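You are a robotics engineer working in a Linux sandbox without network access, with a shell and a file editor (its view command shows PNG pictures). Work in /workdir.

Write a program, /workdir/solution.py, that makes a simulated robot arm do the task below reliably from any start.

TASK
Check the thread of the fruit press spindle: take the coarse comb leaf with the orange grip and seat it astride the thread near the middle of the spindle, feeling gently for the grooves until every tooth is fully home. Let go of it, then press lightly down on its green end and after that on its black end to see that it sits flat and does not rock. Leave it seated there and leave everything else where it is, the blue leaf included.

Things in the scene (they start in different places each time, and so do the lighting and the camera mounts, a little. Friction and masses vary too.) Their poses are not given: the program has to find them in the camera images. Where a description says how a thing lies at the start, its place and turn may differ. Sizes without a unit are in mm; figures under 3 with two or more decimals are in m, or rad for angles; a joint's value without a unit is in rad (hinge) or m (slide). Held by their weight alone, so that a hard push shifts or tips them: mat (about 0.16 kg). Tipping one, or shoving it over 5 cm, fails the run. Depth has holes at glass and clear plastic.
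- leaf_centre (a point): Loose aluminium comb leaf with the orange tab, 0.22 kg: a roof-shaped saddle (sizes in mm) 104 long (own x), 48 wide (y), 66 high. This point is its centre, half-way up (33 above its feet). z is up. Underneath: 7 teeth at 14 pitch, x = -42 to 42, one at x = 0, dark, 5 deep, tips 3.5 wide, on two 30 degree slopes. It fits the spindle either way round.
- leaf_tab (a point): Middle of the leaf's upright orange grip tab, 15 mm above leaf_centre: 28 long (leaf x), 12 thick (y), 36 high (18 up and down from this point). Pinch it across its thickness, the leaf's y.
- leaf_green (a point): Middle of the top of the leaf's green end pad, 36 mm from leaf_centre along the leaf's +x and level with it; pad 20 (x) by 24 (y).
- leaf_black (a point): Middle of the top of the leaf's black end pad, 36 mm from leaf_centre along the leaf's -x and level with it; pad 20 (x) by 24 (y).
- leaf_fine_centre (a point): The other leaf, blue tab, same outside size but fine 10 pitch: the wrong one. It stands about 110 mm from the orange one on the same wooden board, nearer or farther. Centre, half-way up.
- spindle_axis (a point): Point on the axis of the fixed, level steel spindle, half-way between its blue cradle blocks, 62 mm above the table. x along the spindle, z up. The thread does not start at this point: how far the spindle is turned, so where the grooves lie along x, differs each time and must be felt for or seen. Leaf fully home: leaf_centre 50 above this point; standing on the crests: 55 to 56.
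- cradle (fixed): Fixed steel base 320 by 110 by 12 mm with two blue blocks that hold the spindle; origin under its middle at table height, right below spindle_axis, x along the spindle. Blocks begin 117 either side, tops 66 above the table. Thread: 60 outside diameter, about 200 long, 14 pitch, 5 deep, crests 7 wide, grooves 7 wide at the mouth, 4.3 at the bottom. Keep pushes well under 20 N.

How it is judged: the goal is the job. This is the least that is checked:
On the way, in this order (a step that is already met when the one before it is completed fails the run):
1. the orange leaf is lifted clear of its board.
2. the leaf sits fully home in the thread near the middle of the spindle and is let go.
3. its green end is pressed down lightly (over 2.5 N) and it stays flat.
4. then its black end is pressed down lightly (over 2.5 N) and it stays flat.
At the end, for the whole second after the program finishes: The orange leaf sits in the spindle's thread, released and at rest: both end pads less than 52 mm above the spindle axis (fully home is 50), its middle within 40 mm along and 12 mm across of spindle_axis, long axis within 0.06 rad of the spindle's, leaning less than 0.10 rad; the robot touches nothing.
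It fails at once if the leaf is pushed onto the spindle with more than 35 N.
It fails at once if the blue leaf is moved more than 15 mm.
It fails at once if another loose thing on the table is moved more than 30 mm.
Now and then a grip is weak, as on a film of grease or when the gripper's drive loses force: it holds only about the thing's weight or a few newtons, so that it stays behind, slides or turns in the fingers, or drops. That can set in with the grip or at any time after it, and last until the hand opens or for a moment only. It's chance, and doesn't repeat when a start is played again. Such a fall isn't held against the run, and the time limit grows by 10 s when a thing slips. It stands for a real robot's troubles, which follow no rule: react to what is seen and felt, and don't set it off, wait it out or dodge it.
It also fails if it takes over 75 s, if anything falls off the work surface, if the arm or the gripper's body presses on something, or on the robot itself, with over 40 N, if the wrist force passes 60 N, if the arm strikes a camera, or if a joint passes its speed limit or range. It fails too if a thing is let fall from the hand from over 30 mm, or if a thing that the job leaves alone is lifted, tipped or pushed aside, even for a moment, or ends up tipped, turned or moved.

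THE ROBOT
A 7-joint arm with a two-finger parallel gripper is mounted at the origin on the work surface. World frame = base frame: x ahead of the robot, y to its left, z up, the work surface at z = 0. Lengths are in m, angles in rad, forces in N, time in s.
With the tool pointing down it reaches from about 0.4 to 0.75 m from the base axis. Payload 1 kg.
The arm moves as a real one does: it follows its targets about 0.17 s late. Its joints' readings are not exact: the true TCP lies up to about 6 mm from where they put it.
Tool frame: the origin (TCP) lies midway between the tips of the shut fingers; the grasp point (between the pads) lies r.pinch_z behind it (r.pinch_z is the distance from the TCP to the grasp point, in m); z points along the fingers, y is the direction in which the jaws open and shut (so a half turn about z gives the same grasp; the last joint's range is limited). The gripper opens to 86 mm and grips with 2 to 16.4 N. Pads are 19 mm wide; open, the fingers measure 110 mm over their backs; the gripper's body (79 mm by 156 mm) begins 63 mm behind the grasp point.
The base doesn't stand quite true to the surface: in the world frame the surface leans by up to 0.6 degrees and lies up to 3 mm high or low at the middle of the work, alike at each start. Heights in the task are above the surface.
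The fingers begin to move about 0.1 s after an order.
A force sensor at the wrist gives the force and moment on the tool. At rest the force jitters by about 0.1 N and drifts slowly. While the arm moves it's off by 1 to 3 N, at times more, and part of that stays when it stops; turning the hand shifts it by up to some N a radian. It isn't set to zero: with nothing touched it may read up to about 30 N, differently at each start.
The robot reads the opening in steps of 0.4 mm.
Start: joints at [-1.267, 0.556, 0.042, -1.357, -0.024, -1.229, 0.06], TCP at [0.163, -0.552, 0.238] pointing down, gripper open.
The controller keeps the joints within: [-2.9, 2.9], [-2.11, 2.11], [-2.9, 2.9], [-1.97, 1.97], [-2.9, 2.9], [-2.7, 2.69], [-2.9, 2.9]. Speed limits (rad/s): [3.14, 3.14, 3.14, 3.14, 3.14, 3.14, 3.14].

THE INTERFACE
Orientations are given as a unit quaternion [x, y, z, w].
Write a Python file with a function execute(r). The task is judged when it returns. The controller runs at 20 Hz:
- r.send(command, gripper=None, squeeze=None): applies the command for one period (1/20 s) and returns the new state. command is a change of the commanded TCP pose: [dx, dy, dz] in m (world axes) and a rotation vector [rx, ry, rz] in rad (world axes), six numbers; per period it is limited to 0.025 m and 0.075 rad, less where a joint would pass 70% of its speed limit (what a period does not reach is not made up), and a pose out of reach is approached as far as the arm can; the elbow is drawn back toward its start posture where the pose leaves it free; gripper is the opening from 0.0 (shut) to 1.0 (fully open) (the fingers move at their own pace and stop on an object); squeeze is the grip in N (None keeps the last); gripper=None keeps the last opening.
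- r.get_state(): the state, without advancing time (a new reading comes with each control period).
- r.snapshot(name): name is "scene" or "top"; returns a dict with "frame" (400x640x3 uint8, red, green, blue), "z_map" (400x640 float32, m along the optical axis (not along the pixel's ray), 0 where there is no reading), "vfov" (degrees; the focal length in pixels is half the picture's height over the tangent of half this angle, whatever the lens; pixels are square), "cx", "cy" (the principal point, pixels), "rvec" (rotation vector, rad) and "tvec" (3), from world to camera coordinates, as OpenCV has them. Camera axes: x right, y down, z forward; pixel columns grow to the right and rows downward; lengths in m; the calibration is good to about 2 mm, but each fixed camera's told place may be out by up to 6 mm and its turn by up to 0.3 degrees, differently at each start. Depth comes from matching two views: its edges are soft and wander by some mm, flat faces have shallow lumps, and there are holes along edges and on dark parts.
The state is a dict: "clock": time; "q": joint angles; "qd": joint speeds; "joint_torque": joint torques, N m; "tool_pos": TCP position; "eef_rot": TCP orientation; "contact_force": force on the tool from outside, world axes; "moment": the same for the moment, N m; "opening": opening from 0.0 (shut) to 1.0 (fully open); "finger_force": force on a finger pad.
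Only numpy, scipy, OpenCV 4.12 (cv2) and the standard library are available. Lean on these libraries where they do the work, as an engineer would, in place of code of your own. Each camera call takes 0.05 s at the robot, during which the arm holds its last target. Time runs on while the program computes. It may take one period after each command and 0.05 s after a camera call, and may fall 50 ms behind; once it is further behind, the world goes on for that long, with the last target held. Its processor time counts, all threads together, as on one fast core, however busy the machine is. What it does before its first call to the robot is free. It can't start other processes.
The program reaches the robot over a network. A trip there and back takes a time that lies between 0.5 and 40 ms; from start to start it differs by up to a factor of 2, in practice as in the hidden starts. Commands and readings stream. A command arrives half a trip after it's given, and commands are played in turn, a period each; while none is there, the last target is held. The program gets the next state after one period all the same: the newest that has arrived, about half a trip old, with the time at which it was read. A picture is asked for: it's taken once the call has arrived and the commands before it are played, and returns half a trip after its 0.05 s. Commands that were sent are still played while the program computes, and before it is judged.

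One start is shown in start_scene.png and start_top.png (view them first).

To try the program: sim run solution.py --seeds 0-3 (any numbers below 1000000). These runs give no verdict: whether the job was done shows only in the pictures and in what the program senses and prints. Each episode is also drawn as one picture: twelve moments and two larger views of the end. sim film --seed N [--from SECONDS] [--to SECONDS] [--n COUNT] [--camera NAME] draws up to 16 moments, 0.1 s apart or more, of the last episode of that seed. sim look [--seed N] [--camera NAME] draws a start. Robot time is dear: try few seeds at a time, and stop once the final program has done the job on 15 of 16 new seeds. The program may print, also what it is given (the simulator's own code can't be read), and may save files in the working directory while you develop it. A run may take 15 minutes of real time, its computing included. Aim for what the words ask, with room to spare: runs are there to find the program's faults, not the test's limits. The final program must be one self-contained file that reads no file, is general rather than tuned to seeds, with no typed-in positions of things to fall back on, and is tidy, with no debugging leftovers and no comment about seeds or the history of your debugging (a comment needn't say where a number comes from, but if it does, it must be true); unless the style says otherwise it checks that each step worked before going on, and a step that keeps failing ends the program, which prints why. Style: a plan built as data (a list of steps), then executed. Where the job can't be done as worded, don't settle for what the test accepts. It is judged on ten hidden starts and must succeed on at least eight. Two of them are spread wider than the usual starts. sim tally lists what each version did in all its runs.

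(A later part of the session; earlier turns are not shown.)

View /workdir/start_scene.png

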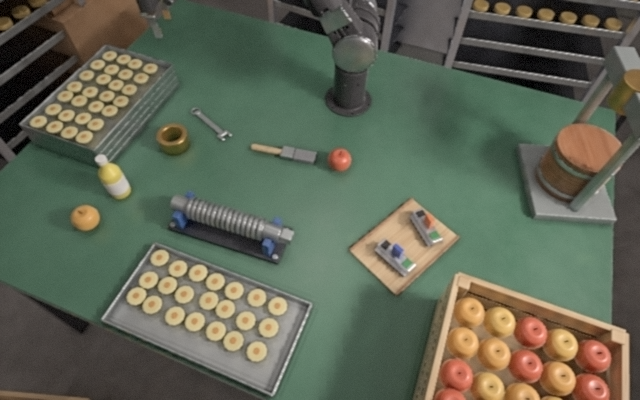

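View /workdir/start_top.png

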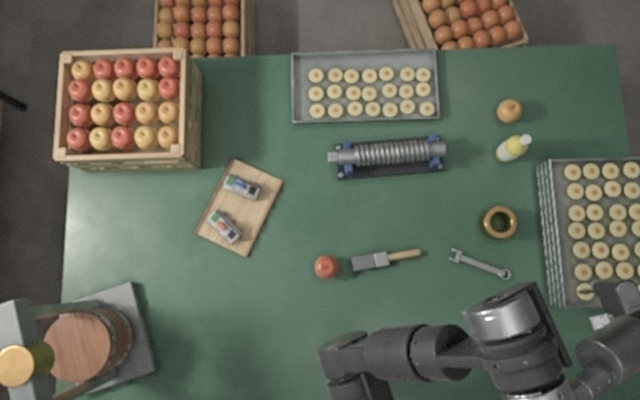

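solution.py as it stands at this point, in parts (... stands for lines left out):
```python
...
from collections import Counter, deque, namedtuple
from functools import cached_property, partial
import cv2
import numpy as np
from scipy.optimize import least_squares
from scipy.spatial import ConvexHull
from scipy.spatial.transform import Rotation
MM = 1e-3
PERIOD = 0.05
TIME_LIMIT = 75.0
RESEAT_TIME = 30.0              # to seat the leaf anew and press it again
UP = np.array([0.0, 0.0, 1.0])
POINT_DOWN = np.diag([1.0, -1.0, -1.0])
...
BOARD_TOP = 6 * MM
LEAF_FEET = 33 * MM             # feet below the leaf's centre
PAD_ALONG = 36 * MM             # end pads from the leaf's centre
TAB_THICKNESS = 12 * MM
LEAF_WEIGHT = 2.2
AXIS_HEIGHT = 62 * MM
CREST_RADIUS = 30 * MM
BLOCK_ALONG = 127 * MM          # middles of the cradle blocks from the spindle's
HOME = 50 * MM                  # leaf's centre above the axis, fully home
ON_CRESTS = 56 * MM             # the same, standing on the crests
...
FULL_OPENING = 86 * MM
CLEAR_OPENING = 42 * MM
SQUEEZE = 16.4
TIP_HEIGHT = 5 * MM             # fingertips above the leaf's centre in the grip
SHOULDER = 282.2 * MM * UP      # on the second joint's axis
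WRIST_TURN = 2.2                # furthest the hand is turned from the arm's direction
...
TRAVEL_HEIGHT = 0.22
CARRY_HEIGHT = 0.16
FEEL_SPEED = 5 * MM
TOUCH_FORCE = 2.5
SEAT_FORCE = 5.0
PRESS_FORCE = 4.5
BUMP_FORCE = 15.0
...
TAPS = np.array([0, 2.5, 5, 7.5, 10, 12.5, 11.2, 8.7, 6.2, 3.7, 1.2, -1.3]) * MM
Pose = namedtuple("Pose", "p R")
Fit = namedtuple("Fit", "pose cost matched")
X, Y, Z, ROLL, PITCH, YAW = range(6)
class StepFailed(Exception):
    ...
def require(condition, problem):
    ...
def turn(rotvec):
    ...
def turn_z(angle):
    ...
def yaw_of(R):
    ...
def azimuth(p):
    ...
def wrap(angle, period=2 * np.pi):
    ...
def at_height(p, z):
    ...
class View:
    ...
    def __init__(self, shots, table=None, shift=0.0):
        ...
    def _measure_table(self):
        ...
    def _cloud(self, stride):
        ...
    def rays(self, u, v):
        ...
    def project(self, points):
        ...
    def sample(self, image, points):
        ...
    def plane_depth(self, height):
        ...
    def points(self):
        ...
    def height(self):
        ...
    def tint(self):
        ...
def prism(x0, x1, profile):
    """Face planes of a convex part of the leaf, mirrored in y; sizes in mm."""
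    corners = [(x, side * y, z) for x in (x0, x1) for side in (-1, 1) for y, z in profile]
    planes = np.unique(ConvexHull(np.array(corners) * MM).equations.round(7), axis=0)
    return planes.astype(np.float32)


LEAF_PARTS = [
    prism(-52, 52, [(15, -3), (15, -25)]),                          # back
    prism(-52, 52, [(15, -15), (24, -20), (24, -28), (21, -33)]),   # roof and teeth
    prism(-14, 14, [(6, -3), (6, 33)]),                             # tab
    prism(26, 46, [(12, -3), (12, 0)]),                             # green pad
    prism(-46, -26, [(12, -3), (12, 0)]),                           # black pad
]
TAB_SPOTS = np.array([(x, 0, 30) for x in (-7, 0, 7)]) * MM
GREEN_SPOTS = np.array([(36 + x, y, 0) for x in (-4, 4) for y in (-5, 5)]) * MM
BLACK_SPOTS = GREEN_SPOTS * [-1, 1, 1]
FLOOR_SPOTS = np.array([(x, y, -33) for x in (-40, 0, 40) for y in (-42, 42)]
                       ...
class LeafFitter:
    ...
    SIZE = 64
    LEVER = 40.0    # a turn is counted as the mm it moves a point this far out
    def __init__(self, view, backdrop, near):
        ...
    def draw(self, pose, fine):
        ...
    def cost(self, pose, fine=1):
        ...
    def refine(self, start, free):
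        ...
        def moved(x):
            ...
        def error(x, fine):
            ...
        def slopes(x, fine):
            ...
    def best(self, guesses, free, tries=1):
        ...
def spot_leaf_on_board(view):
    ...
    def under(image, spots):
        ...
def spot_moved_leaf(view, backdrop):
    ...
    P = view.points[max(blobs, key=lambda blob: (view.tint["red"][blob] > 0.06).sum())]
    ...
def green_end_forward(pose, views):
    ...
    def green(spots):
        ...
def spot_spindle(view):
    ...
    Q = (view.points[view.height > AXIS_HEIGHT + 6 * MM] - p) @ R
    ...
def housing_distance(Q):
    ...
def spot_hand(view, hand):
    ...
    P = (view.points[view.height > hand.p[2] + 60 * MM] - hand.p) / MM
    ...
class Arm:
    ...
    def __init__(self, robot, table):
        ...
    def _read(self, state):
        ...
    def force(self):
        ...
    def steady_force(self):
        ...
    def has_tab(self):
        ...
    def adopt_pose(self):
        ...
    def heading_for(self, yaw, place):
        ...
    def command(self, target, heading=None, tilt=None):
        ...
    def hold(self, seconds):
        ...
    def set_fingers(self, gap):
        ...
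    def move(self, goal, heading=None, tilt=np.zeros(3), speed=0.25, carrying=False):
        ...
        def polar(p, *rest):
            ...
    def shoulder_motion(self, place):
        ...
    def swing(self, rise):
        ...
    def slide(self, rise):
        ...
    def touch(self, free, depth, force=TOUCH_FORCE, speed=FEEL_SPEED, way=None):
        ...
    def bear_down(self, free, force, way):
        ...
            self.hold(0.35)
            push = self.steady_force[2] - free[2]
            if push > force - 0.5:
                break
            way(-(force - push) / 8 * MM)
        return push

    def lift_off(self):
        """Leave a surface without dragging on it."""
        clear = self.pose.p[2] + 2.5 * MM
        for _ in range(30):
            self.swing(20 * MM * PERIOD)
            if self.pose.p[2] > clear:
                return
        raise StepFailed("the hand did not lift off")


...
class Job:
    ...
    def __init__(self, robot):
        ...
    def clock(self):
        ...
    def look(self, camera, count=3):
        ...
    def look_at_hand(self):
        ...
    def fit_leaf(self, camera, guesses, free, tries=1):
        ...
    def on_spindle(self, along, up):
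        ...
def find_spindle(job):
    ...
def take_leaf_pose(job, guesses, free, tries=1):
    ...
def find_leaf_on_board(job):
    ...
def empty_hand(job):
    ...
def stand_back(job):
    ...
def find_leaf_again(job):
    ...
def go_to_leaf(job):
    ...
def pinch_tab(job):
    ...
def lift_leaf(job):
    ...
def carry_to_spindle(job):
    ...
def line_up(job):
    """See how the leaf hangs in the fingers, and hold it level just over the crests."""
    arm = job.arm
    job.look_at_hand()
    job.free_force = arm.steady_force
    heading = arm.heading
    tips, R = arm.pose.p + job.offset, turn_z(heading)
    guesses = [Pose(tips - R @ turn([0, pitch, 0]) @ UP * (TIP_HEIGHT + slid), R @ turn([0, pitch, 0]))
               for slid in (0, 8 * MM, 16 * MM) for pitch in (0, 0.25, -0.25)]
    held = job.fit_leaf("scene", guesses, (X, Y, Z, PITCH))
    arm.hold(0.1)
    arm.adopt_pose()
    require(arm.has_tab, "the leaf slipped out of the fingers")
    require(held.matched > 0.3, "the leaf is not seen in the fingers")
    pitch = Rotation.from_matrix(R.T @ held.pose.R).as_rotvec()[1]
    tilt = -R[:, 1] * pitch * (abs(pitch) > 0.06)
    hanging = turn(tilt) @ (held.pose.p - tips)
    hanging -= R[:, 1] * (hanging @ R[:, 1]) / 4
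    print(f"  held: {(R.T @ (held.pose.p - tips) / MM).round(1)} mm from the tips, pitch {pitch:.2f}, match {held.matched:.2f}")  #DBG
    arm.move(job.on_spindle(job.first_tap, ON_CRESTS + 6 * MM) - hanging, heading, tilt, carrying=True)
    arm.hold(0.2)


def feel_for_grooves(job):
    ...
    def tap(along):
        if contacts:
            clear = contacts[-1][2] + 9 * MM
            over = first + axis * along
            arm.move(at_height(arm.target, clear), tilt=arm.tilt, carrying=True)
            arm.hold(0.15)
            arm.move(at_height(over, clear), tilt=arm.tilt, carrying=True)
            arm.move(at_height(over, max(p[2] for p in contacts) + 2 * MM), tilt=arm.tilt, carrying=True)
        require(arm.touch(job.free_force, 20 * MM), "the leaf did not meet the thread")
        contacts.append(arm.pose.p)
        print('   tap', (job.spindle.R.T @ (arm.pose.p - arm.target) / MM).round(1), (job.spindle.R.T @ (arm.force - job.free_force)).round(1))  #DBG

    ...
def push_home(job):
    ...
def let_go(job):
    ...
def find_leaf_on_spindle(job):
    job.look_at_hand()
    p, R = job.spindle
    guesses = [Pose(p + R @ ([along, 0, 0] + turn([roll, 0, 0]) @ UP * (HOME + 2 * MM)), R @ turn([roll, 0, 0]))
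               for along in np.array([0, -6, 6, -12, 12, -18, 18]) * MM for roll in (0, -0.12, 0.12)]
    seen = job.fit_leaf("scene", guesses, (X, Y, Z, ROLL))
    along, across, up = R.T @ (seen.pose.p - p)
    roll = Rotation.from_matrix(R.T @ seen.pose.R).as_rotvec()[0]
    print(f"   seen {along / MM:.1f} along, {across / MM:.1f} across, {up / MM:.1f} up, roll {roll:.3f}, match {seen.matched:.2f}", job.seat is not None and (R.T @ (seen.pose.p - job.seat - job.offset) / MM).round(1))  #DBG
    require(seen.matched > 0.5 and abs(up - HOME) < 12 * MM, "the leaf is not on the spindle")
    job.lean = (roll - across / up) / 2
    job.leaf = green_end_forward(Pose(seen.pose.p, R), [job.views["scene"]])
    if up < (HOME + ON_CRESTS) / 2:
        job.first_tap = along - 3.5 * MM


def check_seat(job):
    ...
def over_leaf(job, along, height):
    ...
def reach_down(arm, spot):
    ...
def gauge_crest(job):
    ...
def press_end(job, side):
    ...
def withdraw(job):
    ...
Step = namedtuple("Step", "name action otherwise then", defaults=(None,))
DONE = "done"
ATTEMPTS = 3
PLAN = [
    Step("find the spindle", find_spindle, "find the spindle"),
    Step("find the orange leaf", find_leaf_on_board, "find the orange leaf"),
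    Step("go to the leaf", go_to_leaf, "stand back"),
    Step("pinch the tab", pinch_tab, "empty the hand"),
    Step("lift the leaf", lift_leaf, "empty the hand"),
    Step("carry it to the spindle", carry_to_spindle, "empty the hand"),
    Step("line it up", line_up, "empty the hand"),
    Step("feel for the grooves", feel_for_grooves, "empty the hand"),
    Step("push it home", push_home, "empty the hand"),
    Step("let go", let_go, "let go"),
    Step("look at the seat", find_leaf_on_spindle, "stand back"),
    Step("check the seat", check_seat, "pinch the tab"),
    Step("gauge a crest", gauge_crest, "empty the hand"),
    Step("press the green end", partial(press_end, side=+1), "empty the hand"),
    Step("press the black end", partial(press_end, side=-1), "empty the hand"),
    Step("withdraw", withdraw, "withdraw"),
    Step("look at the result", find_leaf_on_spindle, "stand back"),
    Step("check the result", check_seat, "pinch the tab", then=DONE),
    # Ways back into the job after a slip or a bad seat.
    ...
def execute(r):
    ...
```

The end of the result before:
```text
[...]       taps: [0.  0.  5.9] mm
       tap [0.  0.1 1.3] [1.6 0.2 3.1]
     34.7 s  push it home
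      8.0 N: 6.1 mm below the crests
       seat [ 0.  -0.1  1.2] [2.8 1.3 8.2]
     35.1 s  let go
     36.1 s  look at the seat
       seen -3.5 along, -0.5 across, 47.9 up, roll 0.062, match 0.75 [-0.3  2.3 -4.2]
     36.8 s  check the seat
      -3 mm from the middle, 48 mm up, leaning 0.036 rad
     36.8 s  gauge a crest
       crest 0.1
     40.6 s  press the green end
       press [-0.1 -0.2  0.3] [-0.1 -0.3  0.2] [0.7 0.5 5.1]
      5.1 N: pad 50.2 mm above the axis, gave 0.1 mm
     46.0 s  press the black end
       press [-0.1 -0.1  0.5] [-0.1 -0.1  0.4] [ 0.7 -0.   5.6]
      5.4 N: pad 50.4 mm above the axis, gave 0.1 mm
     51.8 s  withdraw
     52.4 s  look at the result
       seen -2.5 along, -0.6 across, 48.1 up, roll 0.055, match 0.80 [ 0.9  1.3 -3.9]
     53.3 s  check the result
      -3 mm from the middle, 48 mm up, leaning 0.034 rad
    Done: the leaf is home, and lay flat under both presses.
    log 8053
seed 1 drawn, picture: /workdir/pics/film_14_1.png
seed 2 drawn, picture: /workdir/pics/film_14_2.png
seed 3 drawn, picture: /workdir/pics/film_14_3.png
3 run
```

```bash
cd /workdir; cat > ht.py <<'E'
import pickle,sys,numpy as np, solution as S, itertools
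from scipy.optimize import least_squares
from scipy.spatial.transform import Rotation as Rot
np.set_printoptions(precision=3,suppress=True,linewidth=160)
def one(tag,v,s,T):
    hand=S.Pose(T.R.T@(s['tool_pos']-T.p),T.R.T@Rot.from_quat(s['eef_rot']).as_matrix())
    o=S.spot_hand(v,hand)*1e3
    P=(v.points[v.height>hand.p[2]+.06]-hand.p)*1e3; Q=(P-o)@hand.R
    near=P[(abs(S.housing_distance(Q))<6)&(abs(Q[:,1])>31)&(Q[:,2]<-100)]
    x=least_squares(lambda x:S.housing_distance((near-x[:3])@S.turn(x[3:]/100)@hand.R),np.r_[o,0,0,0],loss='cauchy',f_scale=1.2).x
    A=S.turn_z(S.azimuth(hand.p)); print(tag,'off',o,'->',x[:3],'rot(radial,tang,z)',A.T@x[3:]/100,'tool',hand.R.T@x[3:]/100,'az',round(S.azimuth(hand.p),2),'q7',s['q'][6].round(1))
for k in sys.argv[1:]:
    log,sh,sp=pickle.load(open('logs/%s.pkl'%k,'rb')); G=[sh[i:i+3] for i in range(0,len(sh)-2,3)]
    tb=[S.View([x[2] for x in g]).table for g in G[:2]]; T=S.Pose(np.mean([t.p for t in tb],0),Rot.from_matrix([t.R for t in tb]).mean().as_matrix())
    for g in G[3:]:
        if g[0][1]=='scene' and g[0][0]!='find_leaf_again':
            t=g[-1][3]['clock']; s=[l[2] for l in log if l[2]['clock']>t]; one(k+' '+g[0][0][:10],S.View([x[2] for x in g],tb[0]),s[1] if len(s)>1 else g[-1][3],T)
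log,sh=pickle.load(open('logs/x2.pkl','rb')); T=S.View(sh['start']['scene']).table
for i in range(6): one('x2',S.View(sh['f%d'%i]['scene'],T),sh['f%d'%i]['s'],T)
E
python3 ht.py 8af7 8031 8053
```

View /workdir/pics/film_14_3.png

```text
8af7 go_to_leaf off [-0.937 -1.83  -1.252] -> [-3.372 -0.372 -0.955] rot(radial,tang,z) [ 0.019  0.009 -0.005] tool [-0.01  -0.018  0.005] az 0.58 q7 1.7
8af7 line_up off [ 1.843 -0.922 -2.385] -> [ 1.516 -1.585 -2.197] rot(radial,tang,z) [0.    0.004 0.016] tool [-0.004 -0.002 -0.016] az 0.01 q7 1.3
8af7 find_leaf_ off [ 1.756 -0.66  -3.154] -> [ 1.156 -5.971 -2.157] rot(radial,tang,z) [-0.04   0.006  0.002] tool [-0.017  0.036 -0.002] az 0.03 q7 1.3
8af7 find_leaf_ off [ 1.598  0.719 -2.909] -> [-0.465  1.642 -2.265] rot(radial,tang,z) [0.016 0.019 0.03 ] tool [-0.012 -0.022 -0.03 ] az -0.04 q7 1.2
8031 go_to_leaf off [-4.763  6.802 -0.266] -> [-4.693  8.009 -0.199] rot(radial,tang,z) [ 0.008 -0.007  0.008] tool [ 0.001  0.011 -0.008] az 0.64 q7 -0.6
8031 line_up off [-0.068  9.507  0.31 ] -> [ 1.716 10.219  0.269] rot(radial,tang,z) [ 0.01  -0.011 -0.001] tool [-0.012  0.009  0.001] az -0.4 q7 -1.7
8031 find_leaf_ off [-1.015  9.296  0.049] -> [ 0.198 11.706  0.026] rot(radial,tang,z) [ 0.022 -0.002  0.01 ] tool [-0.005  0.021 -0.01 ] az -0.42 q7 -1.7
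8031 find_leaf_ off [-0.886  8.153 -0.388] -> [-1.456 10.292 -0.377] rot(radial,tang,z) [0.014 0.01  0.008] tool [ 0.007  0.016 -0.008] az -0.48 q7 -1.7
8053 go_to_leaf off [-0.743  1.083  0.736] -> [0.556 2.572 0.767] rot(radial,tang,z) [-0.    -0.015  0.019] tool [-0.002  0.014 -0.019] az 0.38 q7 0.0
8053 line_up off [2.747 3.03  1.849] -> [1.545 1.099 2.16 ] rot(radial,tang,z) [-0.015  0.004  0.011] tool [ 0.009 -0.012 -0.011] az -0.33 q7 -1.9
8053 find_leaf_ off [2.959 4.286 0.66 ] -> [0.869 2.699 1.221] rot(radial,tang,z) [-0.013  0.01   0.017] tool [ 0.015 -0.008 -0.017] az -0.33 q7 -1.9
8053 line_up off [3.248 4.06  1.257] -> [2.216 1.448 1.572] rot(radial,tang,z) [-0.018  0.001  0.018] tool [ 0.008 -0.016 -0.018] az -0.34 q7 -1.9
8053 find_leaf_ off [3.034 4.457 0.692] -> [1.918 5.093 0.904] rot(radial,tang,z) [0.004 0.009 0.01 ] tool [ 0.007  0.007 -0.01 ] az -0.33 q7 -1.9
8053 find_leaf_ off [2.267 4.113 0.563] -> [-0.435  3.759  1.377] rot(radial,tang,z) [0.001 0.02  0.029] tool [ 0.019  0.007 -0.029] az -0.26 q7 -1.9
x2 off [-4.506  5.435 -2.015] -> [-4.004  2.811 -1.823] rot(radial,tang,z) [-0.019  0.008 -0.009] tool [ 0.009 -0.019  0.009] az 0.65 q7 -1.4
x2 off [-3.219  6.277 -2.4  ] -> [-5.407  6.144 -1.609] rot(radial,tang,z) [0.02  0.003 0.04 ] tool [ 0.016  0.013 -0.04 ] az 0.65 q7 -0.8
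x2 off [-3.929  7.322 -1.927] -> [-7.215  5.48  -1.847] rot(radial,tang,z) [ 0.003  0.029 -0.001] tool [ 0.003 -0.029  0.001] az 0.65 q7 -0.1
x2 off [-4.637  5.784 -1.992] -> [-5.622  6.449 -2.004] rot(radial,tang,z) [0.008 0.003 0.001] tool [ 0.003 -0.008 -0.001] az 0.65 q7 0.7
x2 off [-4.123  6.968 -2.304] -> [-4.49   4.331 -1.942] rot(radial,tang,z) [-0.016  0.013 -0.014] tool [-0.013  0.017  0.014] az 0.65 q7 1.4
x2 off [-3.438  6.988 -2.763] -> [-8.484  6.794 -0.928] rot(radial,tang,z) [0.022 0.03  0.002] tool [-0.037  0.007 -0.002] az 0.65 q7 2.2
```

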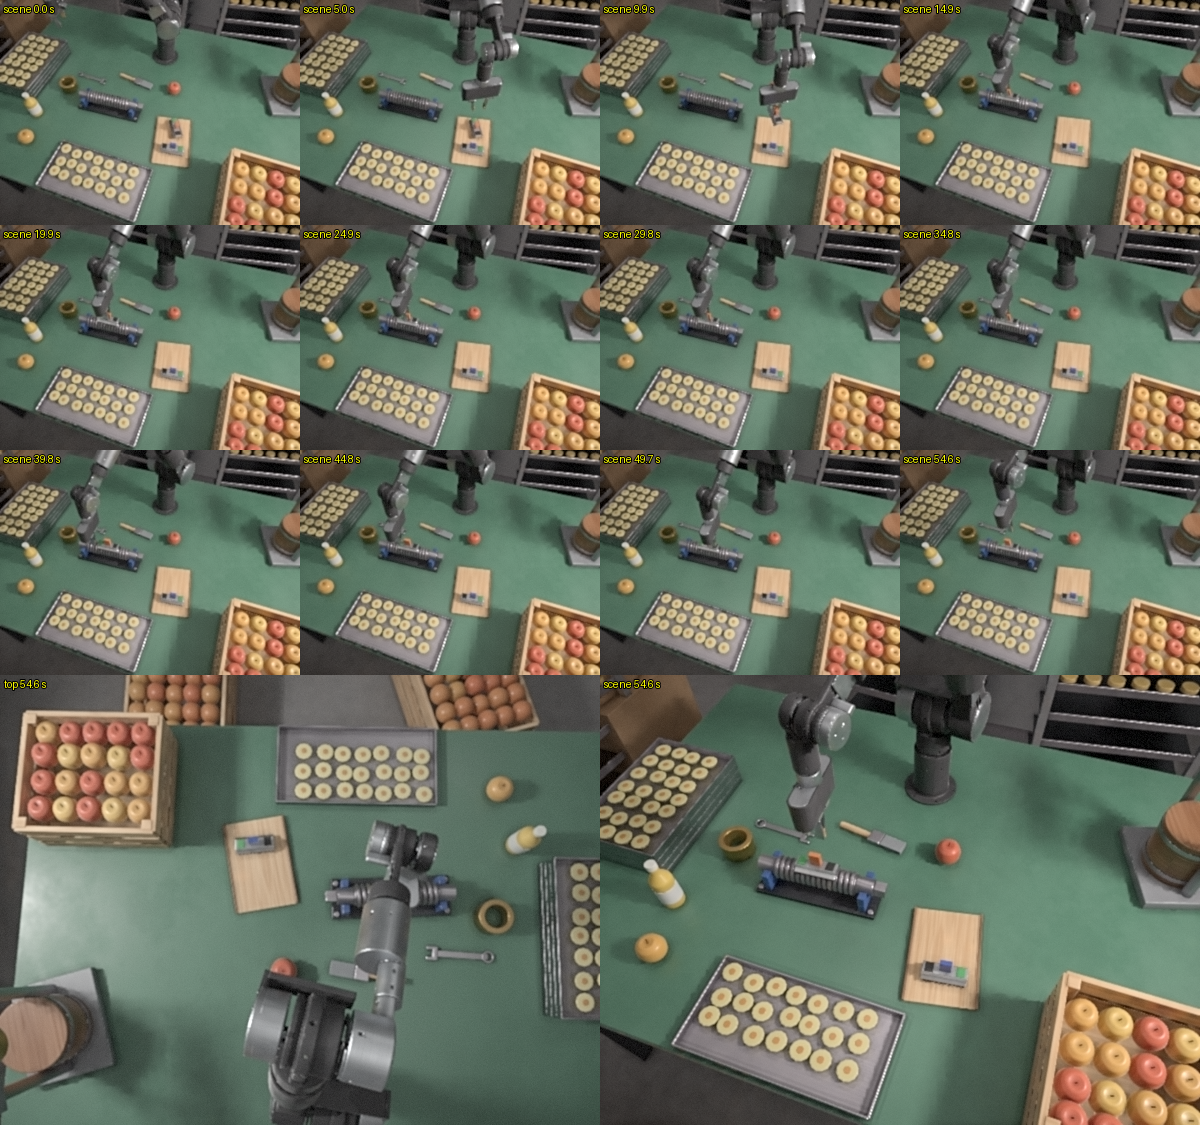

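```bash
cd /workdir; cat > prof.py <<'E'
import pickle,numpy as np, solution as S
from scipy.optimize import least_squares
np.set_printoptions(precision=2,suppress=True,linewidth=160)
class R:
    def __init__(s,d): s.d=d; s.i=0
    def snapshot(s,n): s.i+=1; return s.d[n][s.i%4]
    def get_state(s): return s.d['state']
F=[]
for k in range(6):
    j=S.Job(R(pickle.load(open('data/g%02d.pkl'%k,'rb')))); S.find_spindle(j); S.find_leaf_on_board(j)
    for n in('scene','top'):
        f=S.LeafFitter(j.views[n],j.views[n].plane_depth(.006),j.leaf.p); F.append([f,S.Pose(S.at_height(j.leaf.p,.039),j.leaf.R)])
def setp(x):
    w,zd,zs,yo,zo,yf,L=x
    S.LEAF_PARTS[0]=S.prism(-L,L,[(w,zd),(w,-25)]); S.LEAF_PARTS[1]=S.prism(-L,L,[(w,zs),(yo,zo),(yf,-33)])
x=np.array([15,-3,-15,24,-20,21,52.])
def res(x): setp(x); return np.concatenate([f.draw(p,2)[0].ravel() for f,p in F])
for it in range(5):
    setp(x)
    for e in F: e[1]=e[0].refine(e[1],(0,1,5)).pose
    s=least_squares(res,x,lambda x:np.transpose([(res(x+h)-res(x-h))/1.4 for h in np.eye(7)*.7]),loss='arctan',f_scale=5,max_nfev=6); x=s.x; print(x,s.cost)
setp(x)
for f,p in F:
    q=f.refine(p,range(6)); print(q.pose.p[2]*1e3,S.Rotation.from_matrix(p.R.T@q.pose.R).as_rotvec()*100,q.matched)
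E
OMP_NUM_THREADS=1 python3 prof.py
```

```text
[ 14.35  -3.38 -16.89  23.76 -20.99  19.86  52.01] 266526.39927248954
[ 14.26  -3.38 -16.76  23.77 -21.11  19.2   52.03] 266007.9883190639
[ 14.25  -3.36 -16.76  23.76 -21.14  19.12  52.03] 265903.0122754437
[ 14.24  -3.36 -16.76  23.76 -21.14  19.12  52.02] 265890.6364929151
[ 14.24  -3.36 -16.76  23.76 -21.14  19.12  52.02] 265942.81704796245
39.635777482634076 [-3.13 -1.15  1.02] 0.9693741677762983
36.63552835385323 [0.02 1.81 0.22] 0.9209225700164745
38.21933662157872 [ 2.9  -1.94 -0.76] 0.9346314325452016
39.123693264904354 [ 0.75  0.41 -0.06] 0.9672977624784854
38.21549880795405 [-1.29 -0.08 -0.38] 0.8826151560178306
39.14933267116015 [ 1.32 -0.11  0.05] 0.9679144385026738
38.88347522140037 [1.57 1.08 0.24] 0.9392764857881137
39.317935463183716 [ 0.71  1.47 -0.29] 0.9616788321167883
39.12556698046911 [-0.22 -2.22 -0.79] 0.9372496662216289
38.40864745315375 [-4.87 -3.18  0.24] 0.8626760563380281
39.03835007707458 [ 0.12  0.06 -0.  ] 0.9305373525557011
38.34957440315467 [-4.39 -0.14  0.26] 0.9352014010507881
```

```bash
cd /workdir; python3 - <<'E'
s=open('solution.py').read()
def rep(a,b):
    global s
    assert s.count(a)==1,(s.count(a),a); s=s.replace(a,b)
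rep("[(15, -3), (15, -25)]),                          # back","[(14.2, -3.3), (14.2, -25)]),            # back")
rep("[(15, -15), (24, -20), (24, -28), (21, -33)]),   # roof","[(14.2, -17), (23.8, -21), (19, -33)]),  # roof")
rep("(6, 33)]),                             # tab","(6, 33)]),                    # tab")
rep("(12, 0)]),                             # green","(12, 0)]),                    # green")
rep("(12, 0)]),                           # black","(12, 0)]),                  # black")
rep("""    hanging -= R[:, 1] * (hanging @ R[:, 1]) / 4
""","""    hanging -= R[:, 1] * (hanging @ R[:, 1]) / 2
""")
rep("""    arm.move(job.on_spindle(job.first_tap, ON_CRESTS + 6 * MM) - hanging, heading, tilt, carrying=True)
""","""    # The leaf's roof centres it, and the sinking wrist gives way outward far
    # more readily than inward: so aim a little toward the base.
    start = job.on_spindle(job.first_tap, ON_CRESTS + 6 * MM) - hanging
    start -= R[:, 1] * np.sign(R[:, 1] @ start) * 0.7 * MM
    arm.move(start, heading, tilt, carrying=True)
""")
rep("""            clear = contacts[-1][2] + 9 * MM
            over = first + axis * along
            arm.move(at_height(arm.target, clear), tilt=arm.tilt, carrying=True)
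            arm.hold(0.15)
            arm.move(at_height(over, clear), tilt=arm.tilt, carrying=True)
""","""            over = first + axis * along
            arm.rise_clear(contacts[-1][2] + 8 * MM)
            arm.move(at_height(over, arm.target[2]), tilt=arm.tilt, carrying=True)
""")
rep("""    def lift_off(self):""","""    def rise_clear(self, height):
        \"\"\"Go straight up until the hand is measured to be above a height.\"\"\"
        self.move(at_height(self.target, height + 3 * MM), tilt=self.tilt)
        for _ in range(30):
            if self.pose.p[2] > height:
                return
            self.slide(3 * MM * PERIOD)
        raise StepFailed("the hand did not rise")

    def lift_off(self):""")
rep("job.lean = (roll - across / up) / 2","job.lean = (roll - 2 * across / up) / 3")
open('solution.py','w').write(s)
E
cat solution.py wrap.txt > dev.py; sim run dev.py --seeds 3-8 | grep -v -E "s  (find the|go to|lift|carry|let go|check|withdraw|look)"
```

```text
seed 3: ran (38.54 s, 0.54 s of it while the program computed)
  peaks (forces smoothed over 0.04 s; joint_speed as a share of its limit): {'wrist_N': 6.09, 'joint_speed': 0.43}
  printed:
      5.9 s  pinch the tab
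     11.3 s  line it up
      held: [-2.4  2.4 -2.3] mm from the tips, pitch -0.01, match 0.57
     12.8 s  feel for the grooves
       tap [ 0.9 -1.4  0.2] [2.  0.2 3. ]
       tap [-0.7 -1.6  0.8] [-1.   0.1  3.3]
       tap [-0.8 -1.8  4. ] [ 0.5  2.1 10.1]
      taps: [ 0.  -0.2  5. ] mm
       tap [-0.7 -1.3  0.4] [ 0.3 -0.2  2.7]
     20.4 s  push it home
      7.2 N: 5.4 mm below the crests
       seat [-0.5 -1.6  0.1] [ 0.7 -0.2  8. ]
       seen -3.3 along, -0.2 across, 48.9 up, roll 0.051, match 0.78 [-2.   1.7 -3.1]
      -3 mm from the middle, 49 mm up, leaning 0.019 rad
     22.5 s  gauge a crest
       crest -0.1
     26.1 s  press the green end
       press [-0.  -1.1  0.4] [-0.  -1.4  0.2] [1.  0.4 5.1]
      4.9 N: pad 50.2 mm above the axis, gave 0.1 mm
     30.9 s  press the black end
       press [ 0.  -1.2  0.5] [ 0.1 -1.3  0.4] [ 0.9 -0.4  4.8]
      4.2 N: pad 50.4 mm above the axis, gave 0.1 mm
       seen -1.5 along, -0.7 across, 48.9 up, roll 0.054, match 0.78 [ 0.4  0.7 -3. ]
      -2 mm from the middle, 49 mm up, leaning 0.028 rad
    Done: the leaf is home, and lay flat under both presses.
    log 8053
seed 4: ran (42.54 s, 0.45 s of it while the program computed)
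  peaks (forces smoothed over 0.04 s; joint_speed as a share of its limit): {'wrist_N': 6.85, 'joint_speed': 0.2}
  printed:
      6.6 s  pinch the tab
     12.9 s  line it up
      held: [ 0.1  1.7 -3.7] mm from the tips, pitch 0.01, match 0.61
     14.5 s  feel for the grooves
       tap [ 0.1 -1.3  1.6] [-0.3 -0.8  2.5]
       tap [ 0.8 -1.2  1.8] [ 0.3 -0.5  2.9]
       tap [ 0.4 -1.2  1.9] [0.4 0.  3.4]
       tap [ 0.4 -1.3  1.7] [ 0.2 -0.7  3. ]
      taps: [ 0.   0.  -0.1 -5.5] mm
     22.6 s  push it home
      7.7 N: 5.7 mm below the crests
       seat [ 0.5 -1.3  1.6] [0.2 0.  7.8]
       seen 1.0 along, -0.4 across, 50.0 up, roll 0.035, match 0.79 [-0.9  0.9 -4.2]
      1 mm from the middle, 50 mm up, leaning 0.017 rad
     24.7 s  gauge a crest
       crest 0.8
     28.3 s  press the green end
       press [ 0.4 -0.4  0.4] [ 0.4 -0.6  0.3] [0.6 0.4 4.6]
      4.6 N: pad 50.3 mm above the axis, gave 0.1 mm
     33.8 s  press the black end
       press [-0.1 -0.2  0.4] [-0.  -0.4  0.3] [-0.2  0.5  5.1]
      4.9 N: pad 50.3 mm above the axis, gave 0.1 mm
       seen 1.6 along, -1.4 across, 49.8 up, roll 0.053, match 0.83 [ 0.8  1.2 -4.9]
      2 mm from the middle, 50 mm up, leaning 0.036 rad
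    Done: the leaf is home, and lay flat under both presses.
    log a73e
seed 5: ran (50.01 s, 0.92 s of it while the program computed)
  peaks (forces smoothed over 0.04 s; joint_speed as a share of its limit): {'wrist_N': 7.47, 'joint_speed': 0.23}
  printed:
      6.9 s  pinch the tab
      failed: the leaf slipped out of the fingers
      9.8 s  empty the hand
       seen -20.7 along, -6.7 across, 28.7 up, roll -0.002, match 0.01 False
      failed: the leaf is not on the spindle
     11.9 s  stand back
     18.8 s  pinch the tab
     24.8 s  line it up
      held: [ 3.8 -3.  -3.4] mm from the tips, pitch 0.00, match 0.55
     26.4 s  feel for the grooves
       tap [ 0.  -1.2  1.5] [-0.1 -0.4  2.5]
       tap [ 0.2 -1.1  1.5] [ 0.6 -0.4  2.7]
      taps: [ 0.  -5.2] mm
     30.5 s  push it home
      5.4 N: 5.9 mm below the crests
       seat [ 0.3 -1.6  0.8] [ 1.  -1.4  6. ]
       seen -0.5 along, 1.0 across, 50.8 up, roll -0.004, match 0.83 [-0.7  3.4 -2.9]
      -1 mm from the middle, 51 mm up, leaning -0.014 rad
     32.6 s  gauge a crest
       crest -0.1
     36.4 s  press the green end
       press [-0.  -0.4  0.8] [-0.1 -0.7  0.6] [0.5 0.2 4.9]
      4.7 N: pad 50.6 mm above the axis, gave 0.2 mm
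     41.6 s  press the black end
       press [ 0.1 -0.4  0.8] [ 0.1 -0.7  0.7] [0.1 0.2 4.9]
      4.9 N: pad 50.7 mm above the axis, gave 0.2 mm
       seen -1.2 along, 0.0 across, 50.9 up, roll 0.030, match 0.80 [-1.8  0.9 -3.6]
      -1 mm from the middle, 51 mm up, leaning 0.010 rad
    Done: the leaf is home, and lay flat under both presses.
    log c046
seed 6: ran (38.63 s, 0.36 s of it while the program computed)
  peaks (forces smoothed over 0.04 s; joint_speed as a share of its limit): {'wrist_N': 8.1, 'joint_speed': 0.23}
  printed:
      5.8 s  pinch the tab
     11.0 s  line it up
      held: [ 4.5 -1.  -1. ] mm from the tips, pitch 0.00, match 0.53
     12.5 s  feel for the grooves
       tap [-1.3 -0.5  1.7] [-4.3 -0.7  3. ]
       tap [ 0.  -2.5  4.1] [ 0.3 -0.2  5.2]
      taps: [0.  4.1] mm
       tap [-0.2 -1.3  1.7] [-0.4 -0.7  2.7]
     18.9 s  push it home
      5.3 N: 5.3 mm below the crests
       seat [-0.2 -1.9  1.2] [-0.1 -2.   5.9]
       seen -7.1 along, 0.2 across, 50.3 up, roll 0.000, match 0.76 [-4.4  2.2 -2. ]
      -7 mm from the middle, 50 mm up, leaning -0.003 rad
     21.1 s  gauge a crest
       crest 0.5
     24.8 s  press the green end
       press [ 0.3 -0.3  0.6] [ 0.3 -0.7  0.4] [0.5 0.5 4.5]
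      4.4 N: pad 50.4 mm above the axis, gave 0.2 mm
     30.1 s  press the black end
       press [-0.1 -0.2  0.6] [-0.1 -0.6  0.4] [ 0.5 -0.1  4.7]
      4.3 N: pad 50.4 mm above the axis, gave 0.2 mm
       seen -6.3 along, -0.3 across, 50.5 up, roll 0.015, match 0.83 [-3.8  0.9 -2.1]
      -6 mm from the middle, 51 mm up, leaning 0.009 rad
    Done: the leaf is home, and lay flat under both presses.
    log 1f16
seed 7: ran (36.37 s, 0.49 s of it while the program computed)
  peaks (forces smoothed over 0.04 s; joint_speed as a share of its limit): {'wrist_N': 6.73, 'joint_speed': 0.5}
  printed:
      6.1 s  pinch the tab
     11.2 s  line it up
      held: [ 0.   1.4 -1.8] mm from the tips, pitch 0.05, match 0.54
     12.7 s  feel for the grooves
       tap [-0.3  0.5 -0.1] [-0.7  1.2  3.2]
       tap [-0.7  2.3  1. ] [-0.3  1.3  3.1]
       tap [0.3 1.7 0.6] [2.6 0.7 2.6]
      taps: [ 0.  -1.  -6.2] mm
     17.9 s  push it home
      5.0 N: 6.7 mm below the crests
       seat [0.3 2.3 0.1] [3.6 1.4 5.6]
       seen -1.4 along, 0.2 across, 50.7 up, roll -0.026, match 0.80 [ 0.3 -1.6 -3. ]
      -1 mm from the middle, 51 mm up, leaning -0.011 rad
     19.9 s  gauge a crest
       crest 1.1
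     23.3 s  press the green end
       press [-0.6  1.4  0.6] [-0.5  1.9  0.4] [-0.2 -0.2  4.6]
      4.5 N: pad 50.4 mm above the axis, gave 0.2 mm
     28.2 s  press the black end
       press [-0.6  1.4  0.6] [-0.7  1.8  0.4] [-0.3  0.   4.6]
      4.4 N: pad 50.4 mm above the axis, gave 0.2 mm
       seen -1.8 along, 0.3 across, 49.6 up, roll -0.001, match 0.86 [ 0.5 -1.1 -4. ]
      -2 mm from the middle, 50 mm up, leaning -0.004 rad
    Done: the leaf is home, and lay flat under both presses.
    log d9a6
seed 8: ran (38.52 s, 0.34 s of it while the program computed)
  peaks (forces smoothed over 0.04 s; joint_speed as a share of its limit): {'wrist_N': 8.05, 'joint_speed': 0.27}
  printed:
      6.4 s  pinch the tab
     12.1 s  line it up
      held: [-1.   1.  -2.9] mm from the tips, pitch 0.04, match 0.64
     13.6 s  feel for the grooves
       tap [ 0.3 -1.   0.6] [-1.6 -0.4  3.1]
       tap [-0.2 -1.5  4.1] [2.1 1.6 8. ]
      taps: [0.  5.1] mm
       tap [-0.  -0.9  0.6] [-0.7 -0.5  3.7]
     19.8 s  push it home
      8.4 N: 5.3 mm below the crests
       seat [ 0.  -1.1  0.5] [0.2 0.3 8.5]
       seen -6.4 along, 0.7 across, 50.3 up, roll -0.028, match 0.81 [-1.6  1.2 -3.6]
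      -6 mm from the middle, 50 mm up, leaning -0.018 rad
     21.9 s  gauge a crest
       crest 1.0
     25.3 s  press the green end
       press [ 1.2 -0.8  0.3] [ 1.2 -1.1  0.2] [0.6 0.1 5.1]
      5.2 N: pad 50.2 mm above the axis, gave 0.1 mm
     30.2 s  press the black end
       press [ 1.  -0.6  0.1] [ 0.9 -0.8 -0. ] [-0.   0.8  5.1]
      4.7 N: pad 50.0 mm above the axis, gave 0.1 mm
       seen -6.4 along, 0.1 across, 51.2 up, roll -0.004, match 0.85 [-1.   3.3 -3.4]
      -6 mm from the middle, 51 mm up, leaning -0.002 rad
    Done: the leaf is home, and lay flat under both presses.
    log 21ff
seed 3 drawn, picture: /workdir/pics/film_20_3.png
seed 4 drawn, picture: /workdir/pics/film_20_4.png
seed 5 drawn, picture: /workdir/pics/film_20_5.png
seed 6 drawn, picture: /workdir/pics/film_20_6.png
seed 7 drawn, picture: /workdir/pics/film_20_7.png
seed 8 drawn, picture: /workdir/pics/film_20_8.png
6 run
```

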